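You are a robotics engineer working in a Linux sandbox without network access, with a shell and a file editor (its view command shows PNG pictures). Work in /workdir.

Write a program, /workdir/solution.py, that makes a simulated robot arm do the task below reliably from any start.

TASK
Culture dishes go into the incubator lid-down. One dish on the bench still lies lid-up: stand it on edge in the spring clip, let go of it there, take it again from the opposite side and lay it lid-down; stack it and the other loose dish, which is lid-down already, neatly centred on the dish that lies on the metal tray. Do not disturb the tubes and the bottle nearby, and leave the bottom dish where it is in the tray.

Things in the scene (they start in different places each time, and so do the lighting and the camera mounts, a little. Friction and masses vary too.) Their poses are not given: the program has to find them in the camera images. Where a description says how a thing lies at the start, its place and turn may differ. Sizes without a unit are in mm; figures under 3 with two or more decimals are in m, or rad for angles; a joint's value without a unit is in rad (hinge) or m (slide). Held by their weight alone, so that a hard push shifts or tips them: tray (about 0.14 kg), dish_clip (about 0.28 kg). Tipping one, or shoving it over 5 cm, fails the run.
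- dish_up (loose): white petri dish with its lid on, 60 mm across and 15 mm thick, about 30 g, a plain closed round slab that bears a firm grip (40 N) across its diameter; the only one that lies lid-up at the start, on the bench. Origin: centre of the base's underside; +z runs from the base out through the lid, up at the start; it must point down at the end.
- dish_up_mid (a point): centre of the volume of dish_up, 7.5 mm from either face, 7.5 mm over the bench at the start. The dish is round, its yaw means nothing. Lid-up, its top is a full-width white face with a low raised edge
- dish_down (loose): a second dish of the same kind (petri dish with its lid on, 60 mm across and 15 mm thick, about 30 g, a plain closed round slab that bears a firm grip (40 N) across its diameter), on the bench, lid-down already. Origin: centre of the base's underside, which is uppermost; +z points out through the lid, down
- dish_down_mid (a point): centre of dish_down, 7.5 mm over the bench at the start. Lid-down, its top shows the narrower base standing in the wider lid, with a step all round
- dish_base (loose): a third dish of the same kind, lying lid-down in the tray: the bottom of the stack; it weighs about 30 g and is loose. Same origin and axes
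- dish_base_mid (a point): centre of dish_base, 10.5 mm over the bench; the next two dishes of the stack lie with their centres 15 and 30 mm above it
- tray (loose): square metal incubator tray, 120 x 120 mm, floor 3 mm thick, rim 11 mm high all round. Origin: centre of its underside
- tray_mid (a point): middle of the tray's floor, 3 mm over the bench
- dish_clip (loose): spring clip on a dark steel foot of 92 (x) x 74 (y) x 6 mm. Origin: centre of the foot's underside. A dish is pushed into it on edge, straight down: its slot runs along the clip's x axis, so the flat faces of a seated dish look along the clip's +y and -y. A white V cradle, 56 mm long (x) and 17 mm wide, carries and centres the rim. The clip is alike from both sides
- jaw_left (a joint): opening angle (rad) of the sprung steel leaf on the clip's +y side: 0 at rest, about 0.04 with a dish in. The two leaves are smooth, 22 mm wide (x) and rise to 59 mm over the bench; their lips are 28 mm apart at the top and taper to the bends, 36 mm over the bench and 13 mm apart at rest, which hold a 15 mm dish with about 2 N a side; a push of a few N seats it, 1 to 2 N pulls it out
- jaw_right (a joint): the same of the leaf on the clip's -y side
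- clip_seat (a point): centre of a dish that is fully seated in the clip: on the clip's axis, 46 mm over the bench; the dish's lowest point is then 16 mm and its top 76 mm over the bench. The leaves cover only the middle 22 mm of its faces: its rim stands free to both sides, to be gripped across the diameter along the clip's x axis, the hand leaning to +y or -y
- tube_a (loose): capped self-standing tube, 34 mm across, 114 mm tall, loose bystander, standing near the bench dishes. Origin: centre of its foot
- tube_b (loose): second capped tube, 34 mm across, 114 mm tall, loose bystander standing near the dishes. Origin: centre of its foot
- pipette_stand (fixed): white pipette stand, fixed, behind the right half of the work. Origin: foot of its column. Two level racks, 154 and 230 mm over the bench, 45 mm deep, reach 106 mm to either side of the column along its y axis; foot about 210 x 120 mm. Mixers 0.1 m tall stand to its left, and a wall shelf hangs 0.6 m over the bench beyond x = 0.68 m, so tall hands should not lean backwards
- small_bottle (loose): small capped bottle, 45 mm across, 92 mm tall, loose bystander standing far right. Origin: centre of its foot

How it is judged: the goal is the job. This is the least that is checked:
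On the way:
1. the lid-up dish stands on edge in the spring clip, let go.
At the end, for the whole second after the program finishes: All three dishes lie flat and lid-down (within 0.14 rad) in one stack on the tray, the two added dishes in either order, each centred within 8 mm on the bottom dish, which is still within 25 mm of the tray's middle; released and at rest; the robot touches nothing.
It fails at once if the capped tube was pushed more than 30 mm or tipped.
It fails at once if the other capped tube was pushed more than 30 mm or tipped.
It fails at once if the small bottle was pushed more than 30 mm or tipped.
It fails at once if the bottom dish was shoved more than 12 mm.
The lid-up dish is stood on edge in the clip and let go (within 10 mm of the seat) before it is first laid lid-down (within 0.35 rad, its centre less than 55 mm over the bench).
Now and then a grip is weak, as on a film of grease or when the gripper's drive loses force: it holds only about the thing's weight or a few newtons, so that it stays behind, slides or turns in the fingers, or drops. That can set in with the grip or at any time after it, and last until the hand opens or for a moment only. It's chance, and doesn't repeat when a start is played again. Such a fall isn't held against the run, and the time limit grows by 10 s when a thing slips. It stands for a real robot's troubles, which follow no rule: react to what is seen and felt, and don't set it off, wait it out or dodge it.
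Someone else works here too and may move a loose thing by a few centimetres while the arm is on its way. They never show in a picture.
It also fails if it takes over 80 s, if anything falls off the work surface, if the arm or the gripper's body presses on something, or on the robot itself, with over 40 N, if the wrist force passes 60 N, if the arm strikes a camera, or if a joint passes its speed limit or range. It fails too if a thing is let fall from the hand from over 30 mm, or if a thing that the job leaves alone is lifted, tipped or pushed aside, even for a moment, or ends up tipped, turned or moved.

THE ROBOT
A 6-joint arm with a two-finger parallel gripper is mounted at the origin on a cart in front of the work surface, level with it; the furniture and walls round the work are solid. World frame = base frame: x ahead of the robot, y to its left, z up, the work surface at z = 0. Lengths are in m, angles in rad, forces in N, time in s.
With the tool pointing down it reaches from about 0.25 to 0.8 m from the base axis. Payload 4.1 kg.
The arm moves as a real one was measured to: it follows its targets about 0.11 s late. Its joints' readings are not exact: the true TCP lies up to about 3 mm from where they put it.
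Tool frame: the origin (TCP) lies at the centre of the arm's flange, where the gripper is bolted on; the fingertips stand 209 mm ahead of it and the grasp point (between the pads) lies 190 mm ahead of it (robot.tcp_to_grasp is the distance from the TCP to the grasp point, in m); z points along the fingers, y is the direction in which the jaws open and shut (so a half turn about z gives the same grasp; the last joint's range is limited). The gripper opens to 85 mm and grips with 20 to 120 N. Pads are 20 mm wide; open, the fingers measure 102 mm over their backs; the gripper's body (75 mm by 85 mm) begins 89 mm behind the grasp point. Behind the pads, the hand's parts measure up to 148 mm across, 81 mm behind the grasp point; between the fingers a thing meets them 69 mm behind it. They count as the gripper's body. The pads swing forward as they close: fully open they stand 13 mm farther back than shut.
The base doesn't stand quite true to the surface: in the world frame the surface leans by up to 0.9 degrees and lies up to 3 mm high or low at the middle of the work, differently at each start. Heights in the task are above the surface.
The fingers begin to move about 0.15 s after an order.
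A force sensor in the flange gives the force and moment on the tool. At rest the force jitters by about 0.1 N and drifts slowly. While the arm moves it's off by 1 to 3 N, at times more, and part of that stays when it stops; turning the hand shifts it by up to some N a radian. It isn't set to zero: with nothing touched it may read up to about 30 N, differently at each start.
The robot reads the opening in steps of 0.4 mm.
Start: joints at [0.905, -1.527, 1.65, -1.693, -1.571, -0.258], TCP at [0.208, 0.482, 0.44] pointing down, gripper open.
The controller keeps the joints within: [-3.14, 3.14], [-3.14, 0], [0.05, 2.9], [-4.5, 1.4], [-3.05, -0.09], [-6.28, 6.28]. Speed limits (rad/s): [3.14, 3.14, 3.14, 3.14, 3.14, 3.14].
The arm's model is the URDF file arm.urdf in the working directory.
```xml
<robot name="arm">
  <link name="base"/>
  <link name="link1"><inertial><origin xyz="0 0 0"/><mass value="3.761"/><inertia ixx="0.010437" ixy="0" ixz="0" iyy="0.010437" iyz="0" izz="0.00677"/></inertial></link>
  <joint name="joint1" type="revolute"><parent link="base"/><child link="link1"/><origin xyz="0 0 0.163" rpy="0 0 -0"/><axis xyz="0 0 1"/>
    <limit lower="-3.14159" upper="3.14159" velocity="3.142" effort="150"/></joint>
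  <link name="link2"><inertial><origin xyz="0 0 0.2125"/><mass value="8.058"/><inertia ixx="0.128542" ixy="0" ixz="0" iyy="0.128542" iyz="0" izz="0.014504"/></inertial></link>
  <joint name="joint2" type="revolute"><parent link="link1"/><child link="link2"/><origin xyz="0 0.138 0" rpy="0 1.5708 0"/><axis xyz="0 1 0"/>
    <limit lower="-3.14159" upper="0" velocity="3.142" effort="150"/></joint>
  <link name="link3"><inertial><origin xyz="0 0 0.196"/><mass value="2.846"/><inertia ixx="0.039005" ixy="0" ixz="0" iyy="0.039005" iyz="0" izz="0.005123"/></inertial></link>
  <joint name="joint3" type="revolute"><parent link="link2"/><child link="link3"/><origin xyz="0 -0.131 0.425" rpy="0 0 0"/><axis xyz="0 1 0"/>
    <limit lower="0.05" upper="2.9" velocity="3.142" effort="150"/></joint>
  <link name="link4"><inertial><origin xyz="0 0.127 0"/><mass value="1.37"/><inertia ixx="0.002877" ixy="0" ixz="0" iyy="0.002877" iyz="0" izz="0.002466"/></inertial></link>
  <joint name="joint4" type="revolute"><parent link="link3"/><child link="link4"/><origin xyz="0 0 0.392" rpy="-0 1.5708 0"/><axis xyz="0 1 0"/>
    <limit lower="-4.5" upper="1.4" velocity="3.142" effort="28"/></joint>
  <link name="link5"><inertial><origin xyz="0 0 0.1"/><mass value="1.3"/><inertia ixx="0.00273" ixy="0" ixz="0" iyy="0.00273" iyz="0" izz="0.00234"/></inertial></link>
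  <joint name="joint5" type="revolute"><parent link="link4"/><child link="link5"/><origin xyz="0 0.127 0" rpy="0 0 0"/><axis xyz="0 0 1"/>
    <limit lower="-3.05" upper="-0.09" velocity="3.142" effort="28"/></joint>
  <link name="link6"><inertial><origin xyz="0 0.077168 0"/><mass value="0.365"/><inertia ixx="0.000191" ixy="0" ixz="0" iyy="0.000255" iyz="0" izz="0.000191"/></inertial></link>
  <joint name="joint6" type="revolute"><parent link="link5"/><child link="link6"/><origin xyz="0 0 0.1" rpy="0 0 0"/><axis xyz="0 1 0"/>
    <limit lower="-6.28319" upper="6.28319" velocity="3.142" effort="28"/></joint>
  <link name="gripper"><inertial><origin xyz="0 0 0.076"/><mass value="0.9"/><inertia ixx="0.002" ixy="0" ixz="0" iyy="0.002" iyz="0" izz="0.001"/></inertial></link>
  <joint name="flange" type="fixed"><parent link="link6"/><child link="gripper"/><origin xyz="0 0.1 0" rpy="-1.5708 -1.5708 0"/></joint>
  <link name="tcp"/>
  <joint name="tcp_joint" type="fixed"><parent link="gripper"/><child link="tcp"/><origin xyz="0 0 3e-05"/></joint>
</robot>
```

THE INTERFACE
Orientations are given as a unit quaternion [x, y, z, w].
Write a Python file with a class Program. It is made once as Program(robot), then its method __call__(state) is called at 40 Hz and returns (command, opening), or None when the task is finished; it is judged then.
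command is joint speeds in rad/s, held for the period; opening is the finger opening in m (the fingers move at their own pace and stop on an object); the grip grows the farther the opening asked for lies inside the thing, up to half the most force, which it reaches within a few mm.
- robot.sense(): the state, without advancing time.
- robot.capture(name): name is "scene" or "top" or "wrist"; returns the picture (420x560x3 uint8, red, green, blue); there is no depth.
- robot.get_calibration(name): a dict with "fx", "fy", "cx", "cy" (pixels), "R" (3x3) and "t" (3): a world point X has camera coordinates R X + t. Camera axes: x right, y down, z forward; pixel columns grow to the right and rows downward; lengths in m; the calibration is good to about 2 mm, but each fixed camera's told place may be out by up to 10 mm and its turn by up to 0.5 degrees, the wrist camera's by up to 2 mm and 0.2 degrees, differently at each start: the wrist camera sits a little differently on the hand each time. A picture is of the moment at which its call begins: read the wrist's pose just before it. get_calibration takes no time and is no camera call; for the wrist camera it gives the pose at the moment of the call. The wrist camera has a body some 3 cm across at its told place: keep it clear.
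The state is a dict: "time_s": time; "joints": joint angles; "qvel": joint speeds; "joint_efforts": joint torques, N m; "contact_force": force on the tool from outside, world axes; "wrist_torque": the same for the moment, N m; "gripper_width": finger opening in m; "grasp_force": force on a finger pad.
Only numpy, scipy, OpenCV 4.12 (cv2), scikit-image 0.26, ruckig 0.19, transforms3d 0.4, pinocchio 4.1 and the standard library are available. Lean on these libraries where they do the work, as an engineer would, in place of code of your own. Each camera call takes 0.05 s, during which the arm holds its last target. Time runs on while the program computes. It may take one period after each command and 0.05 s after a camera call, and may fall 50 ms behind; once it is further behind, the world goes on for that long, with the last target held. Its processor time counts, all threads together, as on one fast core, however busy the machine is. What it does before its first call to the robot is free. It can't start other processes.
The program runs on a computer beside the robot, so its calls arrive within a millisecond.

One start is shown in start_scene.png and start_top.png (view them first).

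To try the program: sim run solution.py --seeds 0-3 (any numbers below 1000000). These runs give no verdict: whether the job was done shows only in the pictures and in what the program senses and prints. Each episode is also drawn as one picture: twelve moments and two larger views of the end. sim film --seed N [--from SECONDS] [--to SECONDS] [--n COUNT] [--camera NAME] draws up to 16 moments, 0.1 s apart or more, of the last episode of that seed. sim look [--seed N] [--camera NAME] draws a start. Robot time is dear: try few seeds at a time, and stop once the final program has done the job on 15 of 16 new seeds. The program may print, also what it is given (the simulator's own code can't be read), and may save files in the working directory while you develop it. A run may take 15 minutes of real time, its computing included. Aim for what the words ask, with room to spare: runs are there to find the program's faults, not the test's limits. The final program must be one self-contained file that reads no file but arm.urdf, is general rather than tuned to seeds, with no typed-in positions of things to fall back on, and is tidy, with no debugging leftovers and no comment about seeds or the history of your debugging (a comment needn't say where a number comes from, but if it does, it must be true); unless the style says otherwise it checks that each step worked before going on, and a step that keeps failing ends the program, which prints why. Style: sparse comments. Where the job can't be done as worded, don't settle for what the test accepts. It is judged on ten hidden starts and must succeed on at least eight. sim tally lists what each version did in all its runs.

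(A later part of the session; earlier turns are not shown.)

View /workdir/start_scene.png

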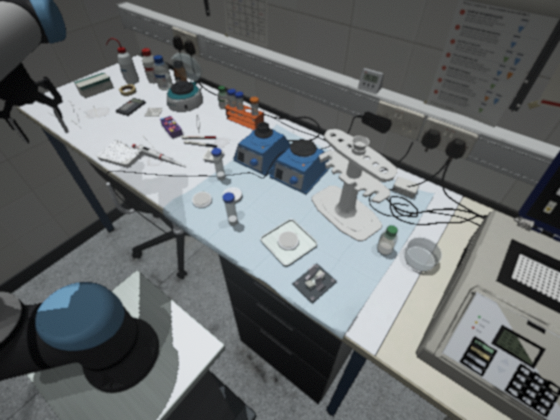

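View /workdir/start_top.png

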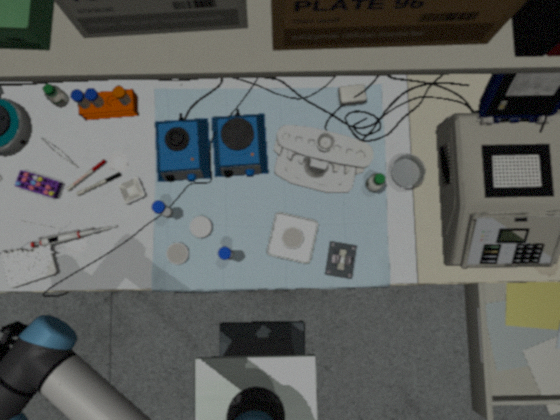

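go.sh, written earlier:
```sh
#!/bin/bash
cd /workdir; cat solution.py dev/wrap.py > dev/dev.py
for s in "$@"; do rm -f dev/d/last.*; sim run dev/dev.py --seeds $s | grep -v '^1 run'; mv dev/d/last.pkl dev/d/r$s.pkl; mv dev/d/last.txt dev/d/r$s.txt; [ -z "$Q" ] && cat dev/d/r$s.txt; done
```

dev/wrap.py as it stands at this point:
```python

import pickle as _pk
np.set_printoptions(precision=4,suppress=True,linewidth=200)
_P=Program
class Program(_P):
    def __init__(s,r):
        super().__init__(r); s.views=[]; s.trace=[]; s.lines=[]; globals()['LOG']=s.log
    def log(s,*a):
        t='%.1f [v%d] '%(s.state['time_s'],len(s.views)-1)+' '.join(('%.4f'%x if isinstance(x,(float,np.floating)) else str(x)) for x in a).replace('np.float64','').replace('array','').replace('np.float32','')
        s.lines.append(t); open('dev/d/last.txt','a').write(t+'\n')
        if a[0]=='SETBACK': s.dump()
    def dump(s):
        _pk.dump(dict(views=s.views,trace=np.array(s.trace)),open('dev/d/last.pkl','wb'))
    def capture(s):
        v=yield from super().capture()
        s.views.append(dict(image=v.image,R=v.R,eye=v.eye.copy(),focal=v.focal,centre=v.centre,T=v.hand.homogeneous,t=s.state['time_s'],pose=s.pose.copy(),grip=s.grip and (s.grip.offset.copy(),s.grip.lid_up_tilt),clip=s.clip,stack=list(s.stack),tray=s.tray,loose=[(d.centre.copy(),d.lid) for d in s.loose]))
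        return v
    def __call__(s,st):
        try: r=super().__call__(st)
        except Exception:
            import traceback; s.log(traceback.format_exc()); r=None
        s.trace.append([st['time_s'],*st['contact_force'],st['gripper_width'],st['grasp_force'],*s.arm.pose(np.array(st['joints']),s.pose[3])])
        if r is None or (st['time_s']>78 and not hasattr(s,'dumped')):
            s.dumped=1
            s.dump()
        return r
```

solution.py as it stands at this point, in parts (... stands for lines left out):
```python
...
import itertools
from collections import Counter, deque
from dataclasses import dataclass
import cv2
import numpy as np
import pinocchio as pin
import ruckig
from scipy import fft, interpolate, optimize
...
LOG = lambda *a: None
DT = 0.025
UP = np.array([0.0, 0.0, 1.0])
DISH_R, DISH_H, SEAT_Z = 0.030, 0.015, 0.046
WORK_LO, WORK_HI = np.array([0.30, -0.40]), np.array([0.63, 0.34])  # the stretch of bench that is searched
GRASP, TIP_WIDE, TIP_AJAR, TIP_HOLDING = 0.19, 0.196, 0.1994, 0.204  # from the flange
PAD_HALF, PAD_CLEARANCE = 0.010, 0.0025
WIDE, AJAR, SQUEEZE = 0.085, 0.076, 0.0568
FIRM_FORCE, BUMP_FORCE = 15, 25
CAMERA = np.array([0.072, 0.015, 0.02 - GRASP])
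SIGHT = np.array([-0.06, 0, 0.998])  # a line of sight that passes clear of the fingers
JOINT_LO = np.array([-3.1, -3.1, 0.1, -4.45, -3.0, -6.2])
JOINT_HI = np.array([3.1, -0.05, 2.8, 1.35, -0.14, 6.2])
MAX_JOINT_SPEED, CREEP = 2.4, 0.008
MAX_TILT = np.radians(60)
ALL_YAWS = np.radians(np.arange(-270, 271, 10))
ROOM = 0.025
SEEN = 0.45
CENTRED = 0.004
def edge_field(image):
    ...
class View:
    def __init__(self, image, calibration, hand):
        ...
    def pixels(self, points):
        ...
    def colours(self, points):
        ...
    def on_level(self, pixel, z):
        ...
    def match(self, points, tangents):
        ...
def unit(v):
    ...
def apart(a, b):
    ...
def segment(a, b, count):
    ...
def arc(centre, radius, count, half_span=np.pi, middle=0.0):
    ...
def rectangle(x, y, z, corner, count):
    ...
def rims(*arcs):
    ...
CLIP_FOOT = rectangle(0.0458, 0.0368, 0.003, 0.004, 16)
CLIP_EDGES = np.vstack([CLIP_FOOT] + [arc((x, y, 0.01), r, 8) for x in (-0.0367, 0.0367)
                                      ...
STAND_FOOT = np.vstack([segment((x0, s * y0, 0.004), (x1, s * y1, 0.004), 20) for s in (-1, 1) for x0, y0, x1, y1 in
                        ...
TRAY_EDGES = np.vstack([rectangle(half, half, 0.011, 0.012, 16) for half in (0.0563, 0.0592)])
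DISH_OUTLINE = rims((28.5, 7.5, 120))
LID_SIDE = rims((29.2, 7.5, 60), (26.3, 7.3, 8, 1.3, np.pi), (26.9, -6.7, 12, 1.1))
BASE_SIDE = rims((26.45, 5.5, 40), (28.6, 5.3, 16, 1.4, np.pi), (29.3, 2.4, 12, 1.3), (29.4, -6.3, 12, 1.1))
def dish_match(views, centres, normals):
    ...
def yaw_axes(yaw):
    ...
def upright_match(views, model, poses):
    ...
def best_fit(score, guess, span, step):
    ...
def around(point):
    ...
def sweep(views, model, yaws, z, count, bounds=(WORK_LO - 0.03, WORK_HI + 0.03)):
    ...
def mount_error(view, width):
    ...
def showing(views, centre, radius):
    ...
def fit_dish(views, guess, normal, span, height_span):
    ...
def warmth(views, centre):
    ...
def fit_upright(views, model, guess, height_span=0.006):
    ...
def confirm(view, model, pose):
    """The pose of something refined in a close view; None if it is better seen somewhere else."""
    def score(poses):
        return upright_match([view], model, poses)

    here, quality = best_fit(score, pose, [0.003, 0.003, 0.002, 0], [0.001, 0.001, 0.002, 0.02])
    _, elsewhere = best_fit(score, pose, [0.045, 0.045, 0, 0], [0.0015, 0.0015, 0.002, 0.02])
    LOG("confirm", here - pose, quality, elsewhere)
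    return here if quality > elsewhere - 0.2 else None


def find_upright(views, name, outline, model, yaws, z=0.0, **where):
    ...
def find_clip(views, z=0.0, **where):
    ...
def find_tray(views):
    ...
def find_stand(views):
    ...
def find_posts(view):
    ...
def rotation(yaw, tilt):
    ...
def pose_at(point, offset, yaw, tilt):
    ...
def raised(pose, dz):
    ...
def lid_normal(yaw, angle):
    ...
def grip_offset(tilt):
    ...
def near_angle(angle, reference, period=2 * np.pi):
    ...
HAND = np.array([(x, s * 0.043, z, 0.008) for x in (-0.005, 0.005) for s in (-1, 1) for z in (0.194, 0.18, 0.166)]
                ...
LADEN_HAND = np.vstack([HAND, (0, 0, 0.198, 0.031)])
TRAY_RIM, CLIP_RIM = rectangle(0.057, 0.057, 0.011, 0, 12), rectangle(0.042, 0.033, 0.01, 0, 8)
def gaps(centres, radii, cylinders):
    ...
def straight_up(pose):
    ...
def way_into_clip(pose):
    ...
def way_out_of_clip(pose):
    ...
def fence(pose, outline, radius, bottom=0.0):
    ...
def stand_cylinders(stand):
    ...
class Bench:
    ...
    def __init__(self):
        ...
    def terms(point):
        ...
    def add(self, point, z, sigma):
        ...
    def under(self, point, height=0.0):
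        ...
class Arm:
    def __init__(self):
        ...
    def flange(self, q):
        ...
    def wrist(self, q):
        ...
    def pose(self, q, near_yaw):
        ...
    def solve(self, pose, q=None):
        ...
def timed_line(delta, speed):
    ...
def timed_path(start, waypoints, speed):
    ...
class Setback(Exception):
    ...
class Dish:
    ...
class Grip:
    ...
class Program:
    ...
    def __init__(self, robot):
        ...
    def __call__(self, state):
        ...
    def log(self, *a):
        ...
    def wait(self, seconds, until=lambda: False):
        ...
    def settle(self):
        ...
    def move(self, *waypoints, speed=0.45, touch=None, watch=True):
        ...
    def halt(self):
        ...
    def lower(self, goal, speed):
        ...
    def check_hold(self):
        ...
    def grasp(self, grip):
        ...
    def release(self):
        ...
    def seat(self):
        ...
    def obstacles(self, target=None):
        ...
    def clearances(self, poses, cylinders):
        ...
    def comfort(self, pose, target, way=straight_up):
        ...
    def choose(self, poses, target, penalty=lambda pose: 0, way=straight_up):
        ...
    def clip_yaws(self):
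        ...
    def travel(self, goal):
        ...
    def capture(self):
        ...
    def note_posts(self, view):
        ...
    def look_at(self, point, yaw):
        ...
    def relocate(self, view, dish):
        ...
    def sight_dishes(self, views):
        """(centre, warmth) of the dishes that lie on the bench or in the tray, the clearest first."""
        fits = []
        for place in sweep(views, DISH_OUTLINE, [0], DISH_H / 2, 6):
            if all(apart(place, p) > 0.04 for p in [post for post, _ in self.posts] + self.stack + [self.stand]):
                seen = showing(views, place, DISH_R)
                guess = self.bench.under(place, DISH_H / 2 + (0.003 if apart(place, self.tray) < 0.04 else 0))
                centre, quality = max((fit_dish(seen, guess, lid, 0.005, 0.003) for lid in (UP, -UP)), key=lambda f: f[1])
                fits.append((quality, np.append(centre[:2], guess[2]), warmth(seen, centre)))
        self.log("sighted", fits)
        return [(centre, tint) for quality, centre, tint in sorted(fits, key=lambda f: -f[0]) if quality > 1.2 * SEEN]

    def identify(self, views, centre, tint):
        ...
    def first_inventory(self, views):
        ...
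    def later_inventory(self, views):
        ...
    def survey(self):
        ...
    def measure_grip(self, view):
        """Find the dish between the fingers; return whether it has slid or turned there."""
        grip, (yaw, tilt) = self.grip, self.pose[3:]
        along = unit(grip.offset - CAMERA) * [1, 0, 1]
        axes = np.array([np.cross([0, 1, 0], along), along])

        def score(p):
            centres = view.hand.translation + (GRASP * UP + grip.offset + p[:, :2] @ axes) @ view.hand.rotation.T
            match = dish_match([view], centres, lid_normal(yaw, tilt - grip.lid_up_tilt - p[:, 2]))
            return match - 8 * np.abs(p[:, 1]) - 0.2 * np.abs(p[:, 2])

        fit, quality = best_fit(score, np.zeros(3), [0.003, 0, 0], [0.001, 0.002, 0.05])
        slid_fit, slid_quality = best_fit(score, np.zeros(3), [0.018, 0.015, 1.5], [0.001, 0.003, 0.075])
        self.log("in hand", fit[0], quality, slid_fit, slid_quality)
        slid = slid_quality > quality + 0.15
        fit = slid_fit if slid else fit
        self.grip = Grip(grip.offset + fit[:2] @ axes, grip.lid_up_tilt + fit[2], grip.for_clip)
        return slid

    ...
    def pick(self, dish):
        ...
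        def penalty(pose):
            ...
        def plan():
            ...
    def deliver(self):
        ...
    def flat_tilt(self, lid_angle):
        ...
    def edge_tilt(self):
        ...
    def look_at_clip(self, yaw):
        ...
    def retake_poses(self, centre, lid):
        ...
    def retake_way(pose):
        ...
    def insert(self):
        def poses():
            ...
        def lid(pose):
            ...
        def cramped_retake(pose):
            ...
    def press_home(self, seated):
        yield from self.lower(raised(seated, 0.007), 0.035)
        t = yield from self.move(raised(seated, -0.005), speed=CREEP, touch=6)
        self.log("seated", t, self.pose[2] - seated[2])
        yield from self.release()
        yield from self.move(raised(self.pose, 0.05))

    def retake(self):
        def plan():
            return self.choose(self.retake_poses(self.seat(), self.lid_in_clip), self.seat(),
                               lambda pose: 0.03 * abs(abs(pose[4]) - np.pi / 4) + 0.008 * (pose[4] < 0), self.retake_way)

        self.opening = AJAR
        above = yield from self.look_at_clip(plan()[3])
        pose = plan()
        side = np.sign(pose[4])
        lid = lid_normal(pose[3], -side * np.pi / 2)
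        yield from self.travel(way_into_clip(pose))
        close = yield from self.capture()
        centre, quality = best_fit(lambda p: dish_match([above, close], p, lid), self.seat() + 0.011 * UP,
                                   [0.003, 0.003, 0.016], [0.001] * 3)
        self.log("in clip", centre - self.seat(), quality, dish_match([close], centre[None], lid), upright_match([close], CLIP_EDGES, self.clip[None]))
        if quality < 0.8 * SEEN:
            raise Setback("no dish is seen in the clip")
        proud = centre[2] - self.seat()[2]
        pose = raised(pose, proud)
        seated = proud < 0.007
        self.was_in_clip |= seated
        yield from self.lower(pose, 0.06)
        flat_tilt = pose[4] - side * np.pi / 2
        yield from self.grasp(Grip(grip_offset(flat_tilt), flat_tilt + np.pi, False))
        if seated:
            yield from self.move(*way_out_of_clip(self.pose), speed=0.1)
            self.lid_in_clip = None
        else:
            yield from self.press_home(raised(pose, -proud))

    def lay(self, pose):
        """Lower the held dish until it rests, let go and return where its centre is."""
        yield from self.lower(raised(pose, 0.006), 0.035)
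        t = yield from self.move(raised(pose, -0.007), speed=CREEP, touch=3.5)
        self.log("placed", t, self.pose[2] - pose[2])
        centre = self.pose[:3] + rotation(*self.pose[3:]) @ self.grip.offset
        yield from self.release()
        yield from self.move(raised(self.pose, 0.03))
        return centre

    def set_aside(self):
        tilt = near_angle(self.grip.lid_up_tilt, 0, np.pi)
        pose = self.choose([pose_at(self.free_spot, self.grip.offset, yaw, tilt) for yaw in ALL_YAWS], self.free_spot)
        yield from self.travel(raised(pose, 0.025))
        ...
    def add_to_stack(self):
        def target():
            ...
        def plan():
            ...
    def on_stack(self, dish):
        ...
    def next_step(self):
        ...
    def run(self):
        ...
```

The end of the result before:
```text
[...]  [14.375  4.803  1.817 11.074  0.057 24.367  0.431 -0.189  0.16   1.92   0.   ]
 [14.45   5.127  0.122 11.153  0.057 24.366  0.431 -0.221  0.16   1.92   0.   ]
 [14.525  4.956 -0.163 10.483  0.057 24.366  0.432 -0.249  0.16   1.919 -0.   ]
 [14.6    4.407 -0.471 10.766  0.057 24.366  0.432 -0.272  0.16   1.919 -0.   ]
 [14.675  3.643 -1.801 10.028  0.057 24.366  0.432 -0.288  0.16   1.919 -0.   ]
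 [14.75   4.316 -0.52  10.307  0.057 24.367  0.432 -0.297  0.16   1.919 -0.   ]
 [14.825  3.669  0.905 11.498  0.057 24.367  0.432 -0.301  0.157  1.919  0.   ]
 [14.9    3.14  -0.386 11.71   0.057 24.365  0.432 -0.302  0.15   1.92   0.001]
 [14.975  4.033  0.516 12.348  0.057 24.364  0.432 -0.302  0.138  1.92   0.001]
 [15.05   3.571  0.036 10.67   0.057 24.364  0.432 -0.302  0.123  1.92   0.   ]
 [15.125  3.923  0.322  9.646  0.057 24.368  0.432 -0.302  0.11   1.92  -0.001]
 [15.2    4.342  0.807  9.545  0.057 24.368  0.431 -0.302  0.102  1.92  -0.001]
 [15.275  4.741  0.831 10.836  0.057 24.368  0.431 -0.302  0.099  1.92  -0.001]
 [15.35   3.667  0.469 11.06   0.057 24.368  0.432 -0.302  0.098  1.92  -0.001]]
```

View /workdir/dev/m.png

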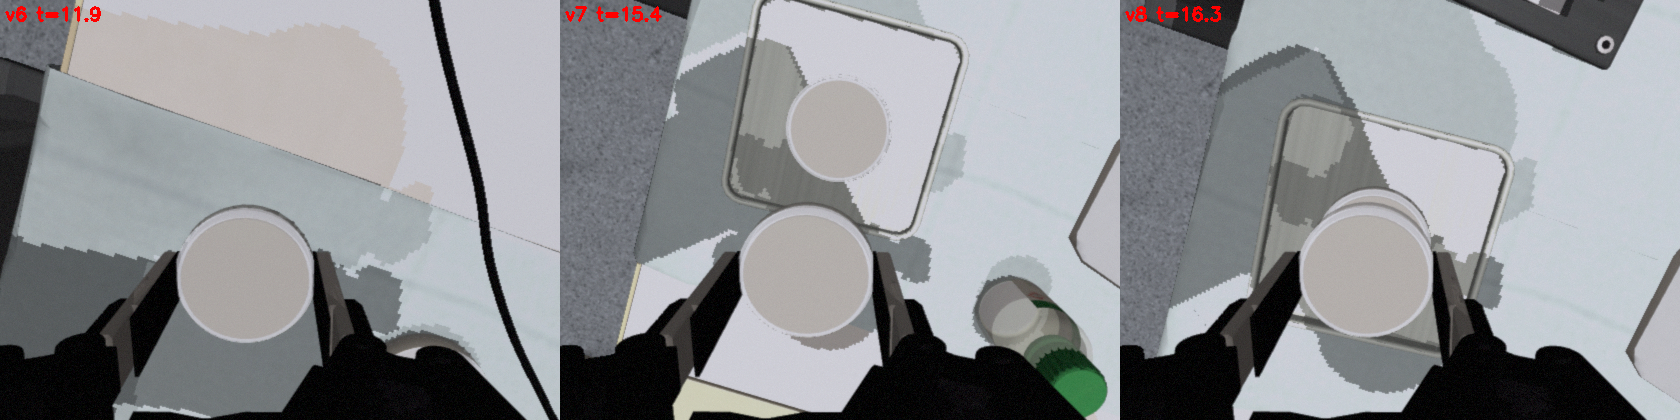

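```bash
cd /workdir; cat > dev/e4.py <<'E'
exec(open('dev/ed.py').read())
rep("""    _, elsewhere = best_fit(score, pose, [0.045, 0.045, 0, 0], [0.0015, 0.0015, 0.002, 0.02])
    LOG("confirm", here - pose, quality, elsewhere)
    return here if quality > elsewhere - 0.2 else None
""","""    there, rival = best_fit(score, pose, [0.045, 0.045, 0, 0], [0.0015, 0.0015, 0.002, 0.02])
    LOG("confirm", here - pose, quality, there - pose, rival)
    return None if apart(there, pose) > 0.009 and rival > quality + 0.15 else here
""")
rep("""        return [(centre, tint) for quality, centre, tint in sorted(fits, key=lambda f: -f[0]) if quality > 1.2 * SEEN]
""","""        sighted = []
        for quality, centre, tint in sorted(fits, key=lambda f: -f[0]):
            if quality > 1.2 * SEEN and all(apart(centre, other) > 0.05 for other, _ in sighted):
                sighted.append((centre, tint))
        return sighted
""")
fn("retake",'''
    def retake(self):
        """Take the dish from the clip from its base's side; if it is not fully seated, push it home instead."""
        def plan():
            return self.choose(self.retake_poses(self.seat(), self.lid_in_clip), self.seat(),
                               lambda pose: 0.03 * abs(abs(pose[4]) - np.pi / 4) + 0.008 * (pose[4] < 0), self.retake_way)

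        self.opening = AJAR
        above = yield from self.look_at_clip(plan()[3])
        pose = plan()
        yaw, tilt = pose[3:]
        upright = -np.sign(tilt) * np.pi / 2
        yield from self.travel(way_into_clip(pose))
        close = yield from self.capture()

        def centres(p):
            return self.seat() + p[..., :3] @ yaw_axes(yaw)

        def score(p):
            return dish_match([above, close], centres(p), lid_normal(yaw, upright + p[:, 3]))

        fit, quality = best_fit(score, np.array([0, 0, 0.001, 0]), [0.002, 0.003, 0.005, 0], [0.001, 0.001, 0.001, 0.05])
        proud_fit, proud_quality = best_fit(score, np.array([0, 0, 0.018, 0]), [0.009, 0.006, 0.012, 0.3], [0.0015, 0.002, 0.0015, 0.1])
        self.log("in clip", fit, quality, proud_fit, proud_quality)
        if max(quality, proud_quality) < SEEN:
            raise Setback("no dish is seen in the clip")
        seated = quality > proud_quality
        fit = fit if seated else proud_fit
        self.was_in_clip |= seated
        offset = grip_offset(tilt + upright)
        yield from self.lower(pose_at(centres(fit), offset, yaw, tilt + fit[3]), 0.05)
        yield from self.grasp(Grip(offset, tilt - upright, False))
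        if seated:
            yield from self.move(*way_out_of_clip(self.pose), speed=0.1)
            self.lid_in_clip = None
        else:
            yield from self.move(raised(pose, fit[2]), speed=0.03)
            yield from self.press_home(pose)
''')
save()
E
python dev/e4.py; python - <<'E'
s=open('/workdir/dev/wrap.py').read()
s=s.replace("        s.trace.append(","""        for t0,t1,w in INJ:
            if r is not None and t0<=st['time_s']<t1 and r[1]==SQUEEZE: r=(r[0],w)
        s.trace.append(""")
open('/workdir/dev/wrap.py','w').write(s)
E
sed -i 's|cat solution.py dev/wrap.py > dev/dev.py|(cat solution.py dev/wrap.py; echo "INJ=[$INJ]") > dev/dev.py|' dev/go.sh
grep "grasp\|in hand\|seated\|placed" dev/d/r10.txt | cut -c1-40; INJ="(13.0,13.4,0.062)" dev/go.sh 10 | cut -c1-260 | grep -v "travel\|choose"
```

```text
11.1 [v5] grasp 0.0575 27.6955
11.1 [v6] in hand 0.0003 1.1757 [ 0.0003
14.0 [v7] in hand 0.0001 1.0921 [ 0.0001
14.9 [v8] in hand -0.0001 1.1656 [-0.   
16.8 [v8] placed True 0.0006
24.5 [v11] grasp 0.0571 25.6352
24.5 [v12] in hand -0.0000 1.0795 [-0.  
27.1 [v13] in hand 0.0001 0.8537 [0.0002
28.4 [v14] in hand -0.0000 0.9210 [-0.00
31.0 [v14] seated True 0.0026
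36.2 [v16] grasp 0.0571 23.3549
38.3 [v17] in hand 0.0005 0.8425 [0.0004
39.6 [v18] in hand -0.0001 1.0039 [-0.00
41.3 [v18] placed True 0.0019
seed 10: ran (56.58 s, 2.67 s of it while the program computed)
  peaks (forces smoothed over 0.04 s; joint_speed as a share of its limit): {'wrist_N': 11.13, 'joint_speed': 0.5}
  printed:
    13.8 s: the dish slipped out of the hand
    All three dishes are stacked lid-down.
seed 10 drawn, picture: /workdir/pics/film_31_10.png
4.6 [v3] clip [ 0.4463 -0.1009  0.0006  0.2166] [(1.1619186401367188), (0.1619342416524887)]
4.6 [v3] tray [ 0.4647 -0.2466 -0.001  -0.2611] [(0.9550885558128357), (0.5933667421340942)]
4.6 [v3] pipette stand [ 0.6576 -0.1703 -0.     -0.2527] [(1.3888888359069824), (0.7029200792312622)]
4.6 [v3] sighted [((1.0722770690917969), ([0.5149, 0.0895, 0.0079]), (0.047119748)), ((1.291041374206543), ([0.4794, 0.1821, 0.0079]), (0.017291067)), ((1.046222448348999), ([ 0.4745, -0.2453,  0.011 ]), (0.046512328)), ((0.31182223558425903), ([0.4158, 0.0946
4.6 [v3] dish z -0.0040
4.6 [v3] dish z 0.0004
4.6 [v3] survey [([ 0.4749, -0.2441,  0.011 ])] [Dish(centre=([0.5147, 0.0894, 0.0079]), lid=([-0., -0., -1.])), Dish(centre=([0.4796, 0.1818, 0.0079]), lid=([0., 0., 1.]))] 0.0319 [([0.3861, 0.1229]), ([0.5471, 0.2138]), ([ 0.5671, -0.314 ])]
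6.8 [v4] relocate [0.5147 0.0894 0.0079] (([0.5155, 0.0882, 0.0079]), (1.2667330503463745)) 0.2006 0.0440
7.6 [v5] hover [0.0009 0.     0.0007] 1.2874
9.9 [v5] touch 0.0008 [0.5155 0.0882 0.0079]
10.6 [v5] grasp 0.0575 27.6954
10.6 [v6] in hand 0.0003 1.1765 [ 0.0003  0.0009 -0.0217] 1.1926
13.5 [v7] relocate [ 0.4749 -0.2441  0.0098] (([ 0.4746, -0.2463,  0.0098]), (1.2833747863769531)) 0.8725 0.0444
13.5 [v7] in hand -0.0022 0.0815 [-0.012   0.     -0.0062] 0.2453
13.8 [v7] SETBACK the dish slipped out of the hand
18.1 [v11] clip [ 0.4462 -0.1008  0.0006  0.217 ] [(1.1618508100509644), (0.1578216254711151)]
18.1 [v11] tray [ 0.4675 -0.2473 -0.0004 -0.2615] [(0.8860994577407837), (0.4756592810153961)]
18.1 [v11] sighted [((1.3032379150390625), ([0.4795, 0.1821, 0.0091]), (0.017442007)), ((1.021051049232483), ([ 0.4508, -0.3398,  0.0063]), (0.046692606)), ((0.2775614261627197), ([0.4153, 0.0935, 0.0086]), (-0.05421687)), ((0.3789087235927582), ([ 0.4275, -0.
18.1 [v11] survey [([ 0.4746, -0.2463,  0.0098])] [Dish(centre=([0.4796, 0.1818, 0.0091]), lid=([0., 0., 1.])), Dish(centre=([ 0.4508, -0.3411,  0.0063]), lid=([-0., -0., -1.]))] 0.0319 [([0.3871, 0.1226]), ([0.5471, 0.2138]), ([ 0.567 , -0.3135])]
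20.7 [v12] relocate [ 0.4508 -0.3411  0.0063] (([ 0.4499, -0.3415,  0.0063]), (1.2608113288879395)) 0.1854 0.0451
21.5 [v13] hover [0.0008 0.     0.0006] 1.2465
23.8 [v13] touch 0.0006 [ 0.4499 -0.3415  0.0063]
24.5 [v13] grasp 0.0571 27.6984
24.5 [v14] in hand 0.0005 1.1342 [ 0.0004  0.001  -0.0224] 1.1579
25.8 [v15] relocate [ 0.4746 -0.2463  0.0102] (([ 0.4745, -0.2461,  0.0102]), (1.2714226245880127)) 0.2983 0.0437
25.8 [v15] in hand 0.0000 1.1108 [ 0.      0.0008 -0.017 ] 1.1425
26.7 [v16] in hand 0.0000 1.1923 [-0.      0.0007 -0.0158] 1.2159
26.7 [v16] confirm [ 0.001   0.0007 -0.0009  0.    ] 0.8750 [ 0.0048 -0.0002  0.      0.    ] 0.7863
28.5 [v16] placed True 0.0000
30.1 [v17] relocate [ 0.4745 -0.246   0.0252] (([ 0.4736, -0.2461,  0.0252]), (1.3148218393325806)) 0.3329 0.0440
30.1 [v17] after [-0.0009 -0.      0.    ]
31.7 [v18] relocate [0.4796 0.1818 0.0089] (([0.4808, 0.1806, 0.0089]), (1.1957426071166992)) 0.5962 0.0173
33.3 [v19] hover [0.0005 0.0002 0.0002] 1.1978
35.6 [v19] touch -0.0002 [0.4808 0.1806 0.0089]
36.3 [v19] grasp 0.0571 25.6078
36.3 [v20] in hand -0.0001 1.0762 [-0.      0.0005  0.0078] 1.1206
38.8 [v21] clip [ 0.4461 -0.1012  0.001   0.2168] [(1.4623358249664307), (0.2849004864692688)]
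38.8 [v21] in hand 0.0001 0.8424 [0.0001 0.0002 0.0076] 0.8641
40.1 [v22] confirm [ 0.0014  0.0007 -0.0009  0.    ] 0.5466 [0.0016 0.0006 0.     0.    ] 0.5440
40.1 [v22] in hand 0.0000 0.9290 [-0.      0.0002  0.0087] 0.9590
42.8 [v22] seated True 0.0019
44.8 [v23] clip [ 0.446  -0.1008  0.0013  0.2332] [(1.46950364112854), (0.26121416687965393)]
46.5 [v24] in clip [ 0.0004 -0.0013  0.0007  0.    ] 0.7329 [-0.003   0.0027  0.0053  0.097 ] 0.5366
48.3 [v24] grasp 0.0571 23.1254
50.3 [v25] relocate [ 0.4736 -0.2461  0.0252] (([ 0.4735, -0.2457,  0.0252]), (1.3069469928741455)) 0.3498 0.0430
50.3 [v25] in hand 0.0002 0.8441 [0.0002 0.0019 0.0283] 0.8863
51.7 [v26] in hand -0.0000 1.0000 [-0.0003  0.003   0.0765] 1.0626
51.7 [v26] confirm [ 0.0034 -0.0018  0.0033  0.    ] 0.2393 [0.0105 0.0193 0.     0.    ] 0.2649
53.3 [v26] placed True 0.0024
55.2 [v27] relocate [ 0.4745 -0.2456  0.0426] (([ 0.4731, -0.2442,  0.0426]), (1.157179832458496)) 0.2459 0.0440
55.2 [v27] after [-0.0013  0.0014  0.0024]
```

```bash
cd /workdir; cat > dev/e5.py <<'E'
exec(open('dev/ed.py').read())
rep("""        slid = slid_quality > quality + 0.15
""","""        if slid_quality < SEEN:
            return False
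        slid = slid_quality > quality + 0.15
""")
save()
w=open('dev/wrap.py').read()
w=w.replace("""        for t0,t1,w in INJ:
            if r is not None and t0<=st['time_s']<t1 and r[1]==SQUEEZE: r=(r[0],w)
""","""        if s.grip and not s.had: s.gt.append(st['time_s'])
        s.had=bool(s.grip)
        for k,t0,dur,w in INJ:
            if r is not None and len(s.gt)==k and t0<=st['time_s']-s.gt[-1]<t0+dur and r[1]==SQUEEZE: r=(r[0],w)
""").replace("s.lines=[];","s.lines=[]; s.gt=[]; s.had=False;")
open('dev/wrap.py','w').write(w)
E
python dev/e5.py; run(){ echo "== seed $1 inj $2"; Q=1 INJ="$2" dev/go.sh $1; }; run 20 "(1,3.9,0.4,0.062)"; run 21 "(2,1.9,0.4,0.062)"; run 22 "(2,3.6,0.4,0.062)"; run 23 "(2,4.6,9,0.0593)"; run 24 "(3,1.3,0.4,0.062)"; run 25 "(3,2.6,0.4,0.062)"
```

```text
== seed 20 inj (1,3.9,0.4,0.062)
seed 20: ran (60.11 s, 3.23 s of it while the program computed)
  peaks (forces smoothed over 0.04 s; joint_speed as a share of its limit): {'wrist_N': 12.08, 'joint_speed': 0.76}; upsets: ['dish_up was moved 26 mm at 2.0 s']
  printed:
    16.3 s: the dish slipped out of the hand
    All three dishes are stacked lid-down.
seed 20 drawn, picture: /workdir/pics/film_32_20.png
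== seed 21 inj (2,1.9,0.4,0.062)
seed 21: ran (63.17 s, 2.94 s of it while the program computed)
  peaks (forces smoothed over 0.04 s; joint_speed as a share of its limit): {'wrist_N': 10.56, 'joint_speed': 0.76}
  printed:
    28.8 s: the dish slipped out of the hand
    All three dishes are stacked lid-down.
seed 21 drawn, picture: /workdir/pics/film_33_21.png
== seed 22 inj (2,3.6,0.4,0.062)
seed 22: ran (64.94 s, 4.17 s of it while the program computed)
  peaks (forces smoothed over 0.04 s; joint_speed as a share of its limit): {'wrist_N': 17.18, 'joint_speed': 0.7}
  printed:
    28.2 s: the dish slipped out of the hand
    37.8 s: something is in the way below the hand
    46.3 s: something is in the way below the hand
    55.1 s: something is in the way below the hand
    63.6 s: something is in the way below the hand
    Giving up: something is in the way below the hand, again and again.
seed 22 drawn, picture: /workdir/pics/film_34_22.png
== seed 23 inj (2,4.6,9,0.0593)
seed 23: ran (49.7 s, 3.85 s of it while the program computed)
  peaks (forces smoothed over 0.04 s; joint_speed as a share of its limit): {'wrist_N': 9.94, 'joint_speed': 0.67}; upsets: ['dish_up was moved 27 mm at 2.0 s']
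  printed:
    35.9 s: there is no room for the hand
    40.2 s: there is no room for the hand
    43.9 s: there is no room for the hand
    47.8 s: there is no room for the hand
    Giving up: there is no room for the hand, again and again.
seed 23 drawn, picture: /workdir/pics/film_35_23.png
== seed 24 inj (3,1.3,0.4,0.062)
seed 24: ran (58.38 s, 4.08 s of it while the program computed)
  peaks (forces smoothed over 0.04 s; joint_speed as a share of its limit): {'wrist_N': 10.95, 'joint_speed': 0.72}; upsets: ['dish_up was moved 35 mm at 2.0 s']
  printed:
    41.0 s: the dish slipped out of the hand
    All three dishes are stacked lid-down.
seed 24 drawn, picture: /workdir/pics/film_36_24.png
== seed 25 inj (3,2.6,0.4,0.062)
seed 25: stopped at 80.00 s: out of time (80.0 s, 9.41 s of it while the program computed)
  peaks (forces smoothed over 0.04 s; joint_speed as a share of its limit): {'wrist_N': 7.02, 'joint_speed': 0.68}
seed 25 drawn, picture: /workdir/pics/film_37_25.png
```

```bash
cd /workdir; f(){ awk -v a=$2 -v b=$3 '$1>=a && $1<=b' dev/d/r$1.txt | grep -v travel | cut -c1-330; echo; }; f 22 24 47; f 23 26 41; f 25 36 50; f 21 26 64; f 24 38 60; f 20 14 26
```

```text
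24.0 [v11] grasp 0.0571 25.0644
24.0 [v12] in hand -0.0001 0.9675 [-0.0003  0.0026 -0.01  ] 0.9875
24.6 [v12] choose [111.861 -45.   ] comfort 0.0181
27.2 [v13] clip [ 0.4749 -0.2387 -0.001   0.3811] [(1.572749137878418), (0.2909610867500305)]
27.2 [v13] in hand 0.0000 0.8430 [ 0.0001  0.0049 -0.0267] 0.8959
27.2 [v13] choose [111.8378 -45.    ] comfort 0.0183
28.2 [v13] SETBACK the dish slipped out of the hand
32.7 [v17] clip [ 0.4749 -0.2375 -0.0026  0.3822] [(1.0951318740844727), (0.2090904265642166)]
32.7 [v17] tray [ 0.4616 -0.0617 -0.0048  0.0462] [(0.9129678010940552), (0.2048289179801941)]
32.7 [v17] sighted [((1.075393557548523), ([ 0.4603, -0.3417,  0.0052]), (0.021186441)), ((0.6147721409797668), ([ 0.4306, -0.4007,  0.0054]), (-0.0141845755)), ((0.5398152470588684), ([0.3534, 0.0504, 0.0047]), (-0.07024793)), ((0.23351764678955078), ([ 0.3787, -0.0316,  0.0048]), (-0.07058824))]
32.7 [v17] survey [([ 0.4637, -0.0623,  0.0075]), ([ 0.4626, -0.0615,  0.0231])] [Dish(centre=([ 0.4603, -0.3432,  0.0052]), lid=([-0., -0., -1.]))] 0.0088 [([0.3797, 0.0879]), ([0.556 , 0.2293]), ([ 0.6056, -0.3081])]
32.7 [v17] choose [-60.  45.] comfort 0.0250
35.4 [v18] relocate [ 0.4603 -0.3432  0.0052] (([ 0.4599, -0.3426,  0.0052]), (1.1648977994918823)) 0.3366 0.0219
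36.9 [v19] hover [-0.0006  0.0007  0.0025] 1.1269
37.8 [v19] SETBACK something is in the way below the hand
42.1 [v23] clip [ 0.4752 -0.2373 -0.0004  0.3818] [(1.4696485996246338), (0.24368900060653687)]
42.1 [v23] tray [ 0.4647 -0.0653 -0.0065  0.0561] [(1.0063809156417847), (0.32567745447158813)]
42.1 [v23] sighted [((0.8637412786483765), ([ 0.4605, -0.3436,  0.0052]), (0.01984127)), ((0.2974867522716522), ([ 0.3559, -0.1359,  0.0051]), (-0.04598909)), ((0.2413640320301056), ([ 0.362 , -0.0296,  0.0049]), (-0.039285716))]
42.1 [v23] survey [([ 0.4637, -0.0623,  0.0075]), ([ 0.4626, -0.0615,  0.0231])] [Dish(centre=([ 0.4607, -0.3432,  0.0052]), lid=([-0., -0., -1.]))] 0.0088 [([0.381 , 0.0883]), ([0.5573, 0.2288]), ([ 0.6067, -0.3073])]
42.1 [v23] choose [-70.  45.] comfort 0.0250
44.4 [v24] relocate [ 0.4607 -0.3432  0.0052] (([ 0.4601, -0.3425,  0.0052]), (1.1623814105987549)) 0.1741 0.0221
45.5 [v25] hover [-0.0003  0.0006  0.0027] 1.1110
46.3 [v25] SETBACK something is in the way below the hand

26.6 [v12] touch -0.0014 [0.4884 0.1893 0.0075]
27.3 [v12] grasp 0.0571 25.7113
27.3 [v13] in hand 0.0001 1.0163 [-0.0002  0.0014 -0.0184] 1.0955
27.9 [v13] choose [ 88.3297 -45.    ] comfort 0.0250
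30.2 [v14] clip [ 0.4544 -0.0296  0.0016 -0.0281] [(1.5250568389892578), (0.4232751727104187)]
30.2 [v14] in hand -0.0002 1.0467 [-0.0003  0.0015 -0.0201] 1.1055
30.2 [v14] choose [ 88.3875 -45.    ] comfort 0.0250
31.5 [v15] confirm [ 0.0011  0.0011 -0.0022  0.    ] 0.5909 [0.0016 0.0007 0.     0.    ] 0.5826
31.5 [v15] in hand 0.0001 0.9085 [-0.0001  0.0006 -0.0153] 0.9743
35.0 [v15] seated False -0.0050
35.9 [v15] choose [-91.6125 -45.    ] comfort -1
35.9 [v15] SETBACK there is no room for the hand
40.2 [v19] clip [ 0.4554 -0.0291  0.0011 -0.0268] [(1.0939202308654785), (0.20469193160533905)]
40.2 [v19] tray [ 0.5005 -0.2589 -0.0004 -0.2915] [(1.0154192447662354), (0.41615375876426697)]
40.2 [v19] sighted [((0.4385272264480591), ([ 0.435 , -0.1061,  0.0089]), (-0.044198897)), ((0.4024905264377594), ([ 0.4564, -0.0394,  0.0084]), (0.027027335)), ((0.3595632314682007), ([ 0.4807, -0.2214,  0.0098]), (0.012605042))]
40.2 [v19] on stack? 0.8621 [ 0.4988 -0.2619  0.0432] 0.6152
40.2 [v19] survey [([ 0.4995, -0.2622,  0.0121]), ([ 0.4988, -0.262 ,  0.0282])] [] 0.0531 [([0.3924, 0.0731]), ([0.5673, 0.1936]), ([ 0.6106, -0.3106])]
40.2 [v19] choose [-91.536 -45.   ] comfort -1
40.2 [v19] SETBACK there is no room for the hand

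36.2 [v25] relocate [ 0.4608 -0.2693  0.0109] (([ 0.4608, -0.2693,  0.0109]), (1.1815249919891357)) 0.5540 0.0463
36.2 [v25] in hand -0.0001 0.8834 [-0.0003  0.0027 -0.0111] 0.9262
36.2 [v25] choose [130.  25.] comfort 0.0250
37.3 [v26] in hand 0.0001 0.9437 [ 0.      0.0008 -0.0001] 0.9546
37.3 [v26] confirm [-0.0025 -0.0014 -0.0031  0.    ] 0.3998 [ 0.0095 -0.0018  0.      0.    ] 0.6346
37.3 [v26] choose [130.  25.] comfort 0.0250
38.5 [v27] relocate [ 0.4608 -0.2693  0.0109] (([ 0.4608, -0.2693,  0.0109]), (1.1772353649139404)) 0.5577 0.0468
38.5 [v27] in hand -0.0001 0.8798 [-0.0003  0.0025 -0.0101] 0.9161
38.5 [v27] choose [130.  25.] comfort 0.0250
39.7 [v28] in hand 0.0001 0.9458 [0.0001 0.0008 0.0004] 0.9581
39.7 [v28] confirm [-0.0021 -0.001  -0.0018  0.    ] 0.3941 [ 0.0094 -0.0017  0.      0.    ] 0.6214
39.7 [v28] choose [130.  25.] comfort 0.0250
40.8 [v29] relocate [ 0.4608 -0.2693  0.0109] (([ 0.4608, -0.2693,  0.0109]), (1.1793137788772583)) 0.5427 0.0466
40.8 [v29] in hand -0.0001 0.8882 [-0.      0.0014  0.0001] 0.9085
40.8 [v29] choose [130.  25.] comfort 0.0250
41.8 [v30] in hand 0.0001 0.9407 [ 0.0006  0.0016 -0.0501] 0.9652
41.8 [v30] confirm [-0.002  -0.0012 -0.0024  0.    ] 0.3976 [ 0.0094 -0.0018  0.      0.    ] 0.6177
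41.8 [v30] choose [130.  25.] comfort 0.0250
42.9 [v31] relocate [ 0.4608 -0.2693  0.0109] (([ 0.4608, -0.2693,  0.0109]), (1.18136727809906)) 0.5488 0.0481
42.9 [v31] in hand -0.0001 0.8809 [-0.0003  0.0026 -0.0096] 0.9199
42.9 [v31] choose [130.  25.] comfort 0.0250
44.0 [v32] in hand 0.0001 0.9487 [0.0001 0.0008 0.0004] 0.9600
44.0 [v32] confirm [-0.002  -0.0015 -0.0034  0.    ] 0.4206 [ 0.0094 -0.0018  0.      0.    ] 0.6250
44.0 [v32] choose [130.  25.] comfort 0.0250
45.1 [v33] relocate [ 0.4608 -0.2693  0.0109] (([ 0.4608, -0.2693,  0.0109]), (1.184075951576233)) 0.5585 0.0488
45.1 [v33] in hand -0.0001 0.8768 [-0.0003  0.0029 -0.0117] 0.9173
45.1 [v33] choose [130.  25.] comfort 0.0250
46.3 [v34] in hand 0.0001 0.9483 [ 0.0001  0.0008 -0.0001] 0.9583
46.3 [v34] confirm [-0.0021 -0.001  -0.0019  0.    ] 0.3934 [ 0.0095 -0.0018  0.      0.    ] 0.6141
46.3 [v34] choose [130.  25.] comfort 0.0250
47.5 [v35] relocate [ 0.4608 -0.2693  0.0109] (([ 0.4608, -0.2693,  0.0109]), (1.1779675483703613)) 0.5582 0.0468
47.5 [v35] in hand -0.0001 0.8801 [-0.0002  0.0024 -0.0095] 0.9145
47.5 [v35] choose [130.  25.] comfort 0.0250
48.6 [v36] in hand 0.0001 0.9425 [0.     0.0006 0.001 ] 0.9537
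48.6 [v36] confirm [-0.0018 -0.0003 -0.0003  0.    ] 0.3863 [0.0114 0.0001 0.     0.    ] 0.5576
48.6 [v36] choose [130.  25.] comfort 0.0250
49.8 [v37] relocate [ 0.4608 -0.2693  0.0109] (([ 0.4607, -0.2693,  0.0109]), (1.1757371425628662)) 0.5407 0.0488
49.8 [v37] in hand -0.0001 0.8789 [-0.0002  0.0019 -0.0063] 0.9119
49.8 [v37] choose [130.  25.] comfort 0.0250

26.2 [v11] grasp 0.0571 26.0108
26.2 [v12] in hand -0.0002 1.1419 [-0.0003  0.0001 -0.0029] 1.1512
26.8 [v12] choose [-106.7337  -45.    ] comfort 0.0250
27.9 [v13] clip [ 0.4827 -0.1139  0.0019 -0.2963] [(1.585158348083496), (0.4876139760017395)]
27.9 [v13] in hand -0.0001 0.9148 [ 0.0001  0.0014 -0.0223] 1.0201
27.9 [v13] choose [-106.9774  -45.    ] comfort 0.0250
28.8 [v13] SETBACK the dish slipped out of the hand
33.2 [v17] clip [ 0.4812 -0.114   0.0013 -0.3056] [(1.2002055644989014), (0.2383030354976654)]
33.2 [v17] tray [ 0.463  -0.2694  0.0031 -0.2048] [(1.1484156847000122), (0.4832307696342468)]
33.2 [v17] sighted [((1.1734943389892578), ([ 0.5159, -0.0512,  0.0084]), (0.00931677)), ((0.2854034900665283), ([0.4239, 0.2727, 0.0074]), (-0.028735632)), ((0.24714194238185883), ([0.4246, 0.1227, 0.008 ]), (-0.08278146))]
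33.2 [v17] survey [([ 0.4654, -0.2787,  0.0117]), ([ 0.4649, -0.2787,  0.0284])] [Dish(centre=([ 0.5157, -0.0518,  0.0084]), lid=([0., 0., 1.]))] 0.0230 [([0.3734, 0.1297]), ([0.5514, 0.233 ]), ([ 0.5961, -0.2988])]
33.2 [v17] choose [80. 45.] comfort 0.0250
35.9 [v18] relocate [ 0.5157 -0.0518  0.0084] (([ 0.5163, -0.0534,  0.0084]), (1.1576557159423828)) 0.3392 0.0121
37.4 [v19] hover [0.0008 0.0013 0.0009] 1.1464
39.7 [v19] touch -0.0004 [ 0.5163 -0.0534  0.0084]
40.4 [v19] grasp 0.0571 25.5369
40.4 [v20] in hand 0.0003 1.0158 [ 0.0002  0.0011 -0.0168] 1.0758
41.0 [v20] choose [ 72.4924 -45.    ] comfort 0.0250
42.6 [v21] clip [ 0.4815 -0.1152  0.0024 -0.3021] [(1.5247576236724854), (0.26931631565093994)]
42.6 [v21] in hand 0.0001 0.8068 [-0.0002  0.0011 -0.0179] 0.8827
42.6 [v21] choose [ 72.6933 -45.    ] comfort 0.0250
43.9 [v22] confirm [ 0.0022 -0.      0.0003  0.    ] 0.5275 [0.0021 0.     0.     0.    ] 0.5273
43.9 [v22] in hand 0.0000 0.8721 [-0.0002  0.0012 -0.0172] 0.8977
46.7 [v22] seated True 0.0012
47.5 [v22] choose [72.6933 45.    ] comfort 0.0250
48.6 [v23] clip [ 0.4816 -0.1161  0.0023 -0.2728] [(1.5509737730026245), (0.209806427359581)]
48.6 [v23] choose [74.3682 45.    ] comfort 0.0250
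50.4 [v24] in clip [ 0.0009 -0.0014  0.0007  0.    ] 0.7795 [-0.0022  0.0005  0.0049  0.1148] 0.7055
52.1 [v24] grasp 0.0571 23.9409
53.0 [v24] choose [ 70. -45.] comfort 0.0250
54.2 [v25] relocate [ 0.4649 -0.2787  0.0284] (([ 0.4648, -0.2787,  0.0284]), (1.2002999782562256)) 0.2110 0.0369
54.2 [v25] in hand 0.0004 0.9817 [0.0004 0.002  0.0236] 1.0545
54.2 [v25] choose [ 70. -45.] comfort 0.0250
55.5 [v26] in hand -0.0001 1.0205 [-0.0001  0.0028  0.0226] 1.1841
55.5 [v26] choose [ 70.     -43.7047] comfort 0.0250
56.7 [v27] relocate [ 0.4648 -0.2787  0.0284] (([ 0.4649, -0.2788,  0.0284]), (1.1965068578720093)) 0.1987 0.0366
56.7 [v27] in hand 0.0001 1.0749 [ 0.0001 -0.0004  0.0083] 1.0826
56.7 [v27] choose [ 70.     -43.7047] comfort 0.0250
58.0 [v28] in hand -0.0001 1.1901 [-0.0001  0.0001  0.001 ] 1.1895
58.0 [v28] confirm [ 0.0022  0.0029 -0.0012  0.    ] 0.5726 [ 0.0014 -0.0015  0.      0.    ] 0.5591
60.0 [v28] placed True -0.0003
61.8 [v29] relocate [ 0.4654 -0.2788  0.043 ] (([ 0.464 , -0.2789,  0.043 ]), (1.2025140523910522)) 0.1285 0.0359
61.8 [v29] after [-0.0014 -0.0001 -0.0003]

39.1 [v17] grasp 0.0571 24.6355
40.0 [v17] choose [-100.  -45.] comfort 0.0250
41.0 [v17] SETBACK the dish slipped out of the hand
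45.5 [v21] clip [ 0.4739 -0.2135 -0.0012 -0.0886] [(1.4752527475357056), (0.2751923203468323)]
45.5 [v21] tray [ 0.4987 -0.0456  0.0027  0.0715] [(0.9779924750328064), (0.40997910499572754)]
45.5 [v21] sighted [((0.2430824637413025), ([ 0.3561, -0.1842,  0.0059]), (-0.081208795)), ((0.4890070855617523), ([ 0.4034, -0.1915,  0.0057]), (-0.09142857))]
45.5 [v21] on stack? 0.6061 [ 0.5065 -0.058   0.0402] 0.9404
45.5 [v21] survey [([ 0.5053, -0.0438,  0.0097]), ([ 0.5046, -0.0444,  0.0252])] [Dish(centre=([ 0.5066, -0.0579,  0.0402]), lid=([-0., -0., -1.]))] 0.0161 [([0.3656, 0.1215]), ([0.5666, 0.192 ]), ([ 0.5764, -0.2819])]
45.5 [v21] choose [-90.   0.] comfort 0.0250
47.2 [v22] relocate [ 0.5066 -0.0579  0.0402] (([ 0.5078, -0.0585,  0.0402]), (0.9232147932052612)) 0.4378 0.0276
48.0 [v23] hover [-0.0008 -0.0008  0.0008] 1.1868
50.4 [v23] grasp 0.0571 25.6394
50.4 [v24] in hand 0.0016 1.0592 [ 0.0016  0.0026 -0.0342] 1.1728
51.0 [v24] choose [-90.   0.] comfort 0.0250
51.8 [v25] relocate [ 0.5046 -0.0444  0.0252] (([ 0.5083, -0.0332,  0.0252]), (0.932630181312561)) 0.2756 0.0312
51.8 [v25] in hand -0.0001 0.9153 [-0.0002  0.0028 -0.0595] 1.0283
51.8 [v25] choose [-90.   0.] comfort 0.0250
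52.5 [v26] relocate [ 0.5083 -0.0332  0.0252] (([ 0.5058, -0.0331,  0.0252]), (0.722004234790802)) 0.2859 0.0310
52.5 [v26] in hand 0.0000 0.9121 [-0.0001  0.0043 -0.1099] 1.0666
52.5 [v26] choose [-90.      -6.2967] comfort 0.0250
53.5 [v27] in hand 0.0001 1.0898 [ 0.0002 -0.0001  0.007 ] 1.1021
53.5 [v27] confirm [ 0.0004 -0.0002 -0.0034  0.    ] 0.7921 [ 0.0015 -0.002   0.      0.    ] 0.6999
55.5 [v27] placed True -0.0008
57.0 [v28] relocate [ 0.5067 -0.0325  0.0394] (([ 0.5044, -0.0321,  0.0394]), (0.663449764251709)) 0.2733 0.0279
57.0 [v28] after [-0.0022  0.0003 -0.0008]

14.8 [v7] relocate [ 0.4206 -0.1009  0.0091] (([ 0.4203, -0.1001,  0.0091]), (1.1677697896957397)) 0.2864 0.0203
14.8 [v7] in hand -0.0002 1.1260 [-0.0001 -0.0001 -0.0228] 1.1675
14.8 [v7] choose [70.  0.] comfort 0.0250
15.9 [v8] in hand 0.0029 0.4252 [ 0.006  -0.0034  0.1773] 0.5974
15.9 [v8] choose [70.     10.1577] comfort 0.0250
16.3 [v8] SETBACK the dish slipped out of the hand
20.9 [v12] clip [ 0.4084 -0.2518 -0.      0.2457] [(1.0242712497711182), (0.21042218804359436)]
20.9 [v12] tray [ 0.4252 -0.1011  0.004  -0.0448] [(1.014222502708435), (0.5708340406417847)]
20.9 [v12] sighted [((1.1803181171417236), ([0.4602, 0.0746, 0.0049]), (-0.007067138)), ((0.27242472767829895), ([0.3712, 0.0504, 0.005 ]), (-0.08164595)), ((0.5135682225227356), ([0.4662, 0.0906, 0.0048]), (-0.0073260074))]
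20.9 [v12] on stack? 0.5923 [ 0.4121 -0.1015  0.0241] 0.9431
20.9 [v12] survey [([ 0.4203, -0.1001,  0.0091])] [Dish(centre=([0.4601, 0.0743, 0.0049]), lid=([0., 0., 1.])), Dish(centre=([ 0.4121, -0.1015,  0.0241]), lid=([-0., -0., -1.]))] 0.0063 [([0.3985, 0.0899]), ([0.5338, 0.1776]), ([ 0.5781, -0.3068])]
20.9 [v12] choose [90.  0.] comfort 0.0250
23.1 [v13] relocate [ 0.4121 -0.1015  0.0241] (([ 0.4124, -0.1009,  0.0241]), (1.0860410928726196)) 0.1966 0.0427
24.0 [v14] hover [0.0006 0.0004 0.0007] 1.1858
```

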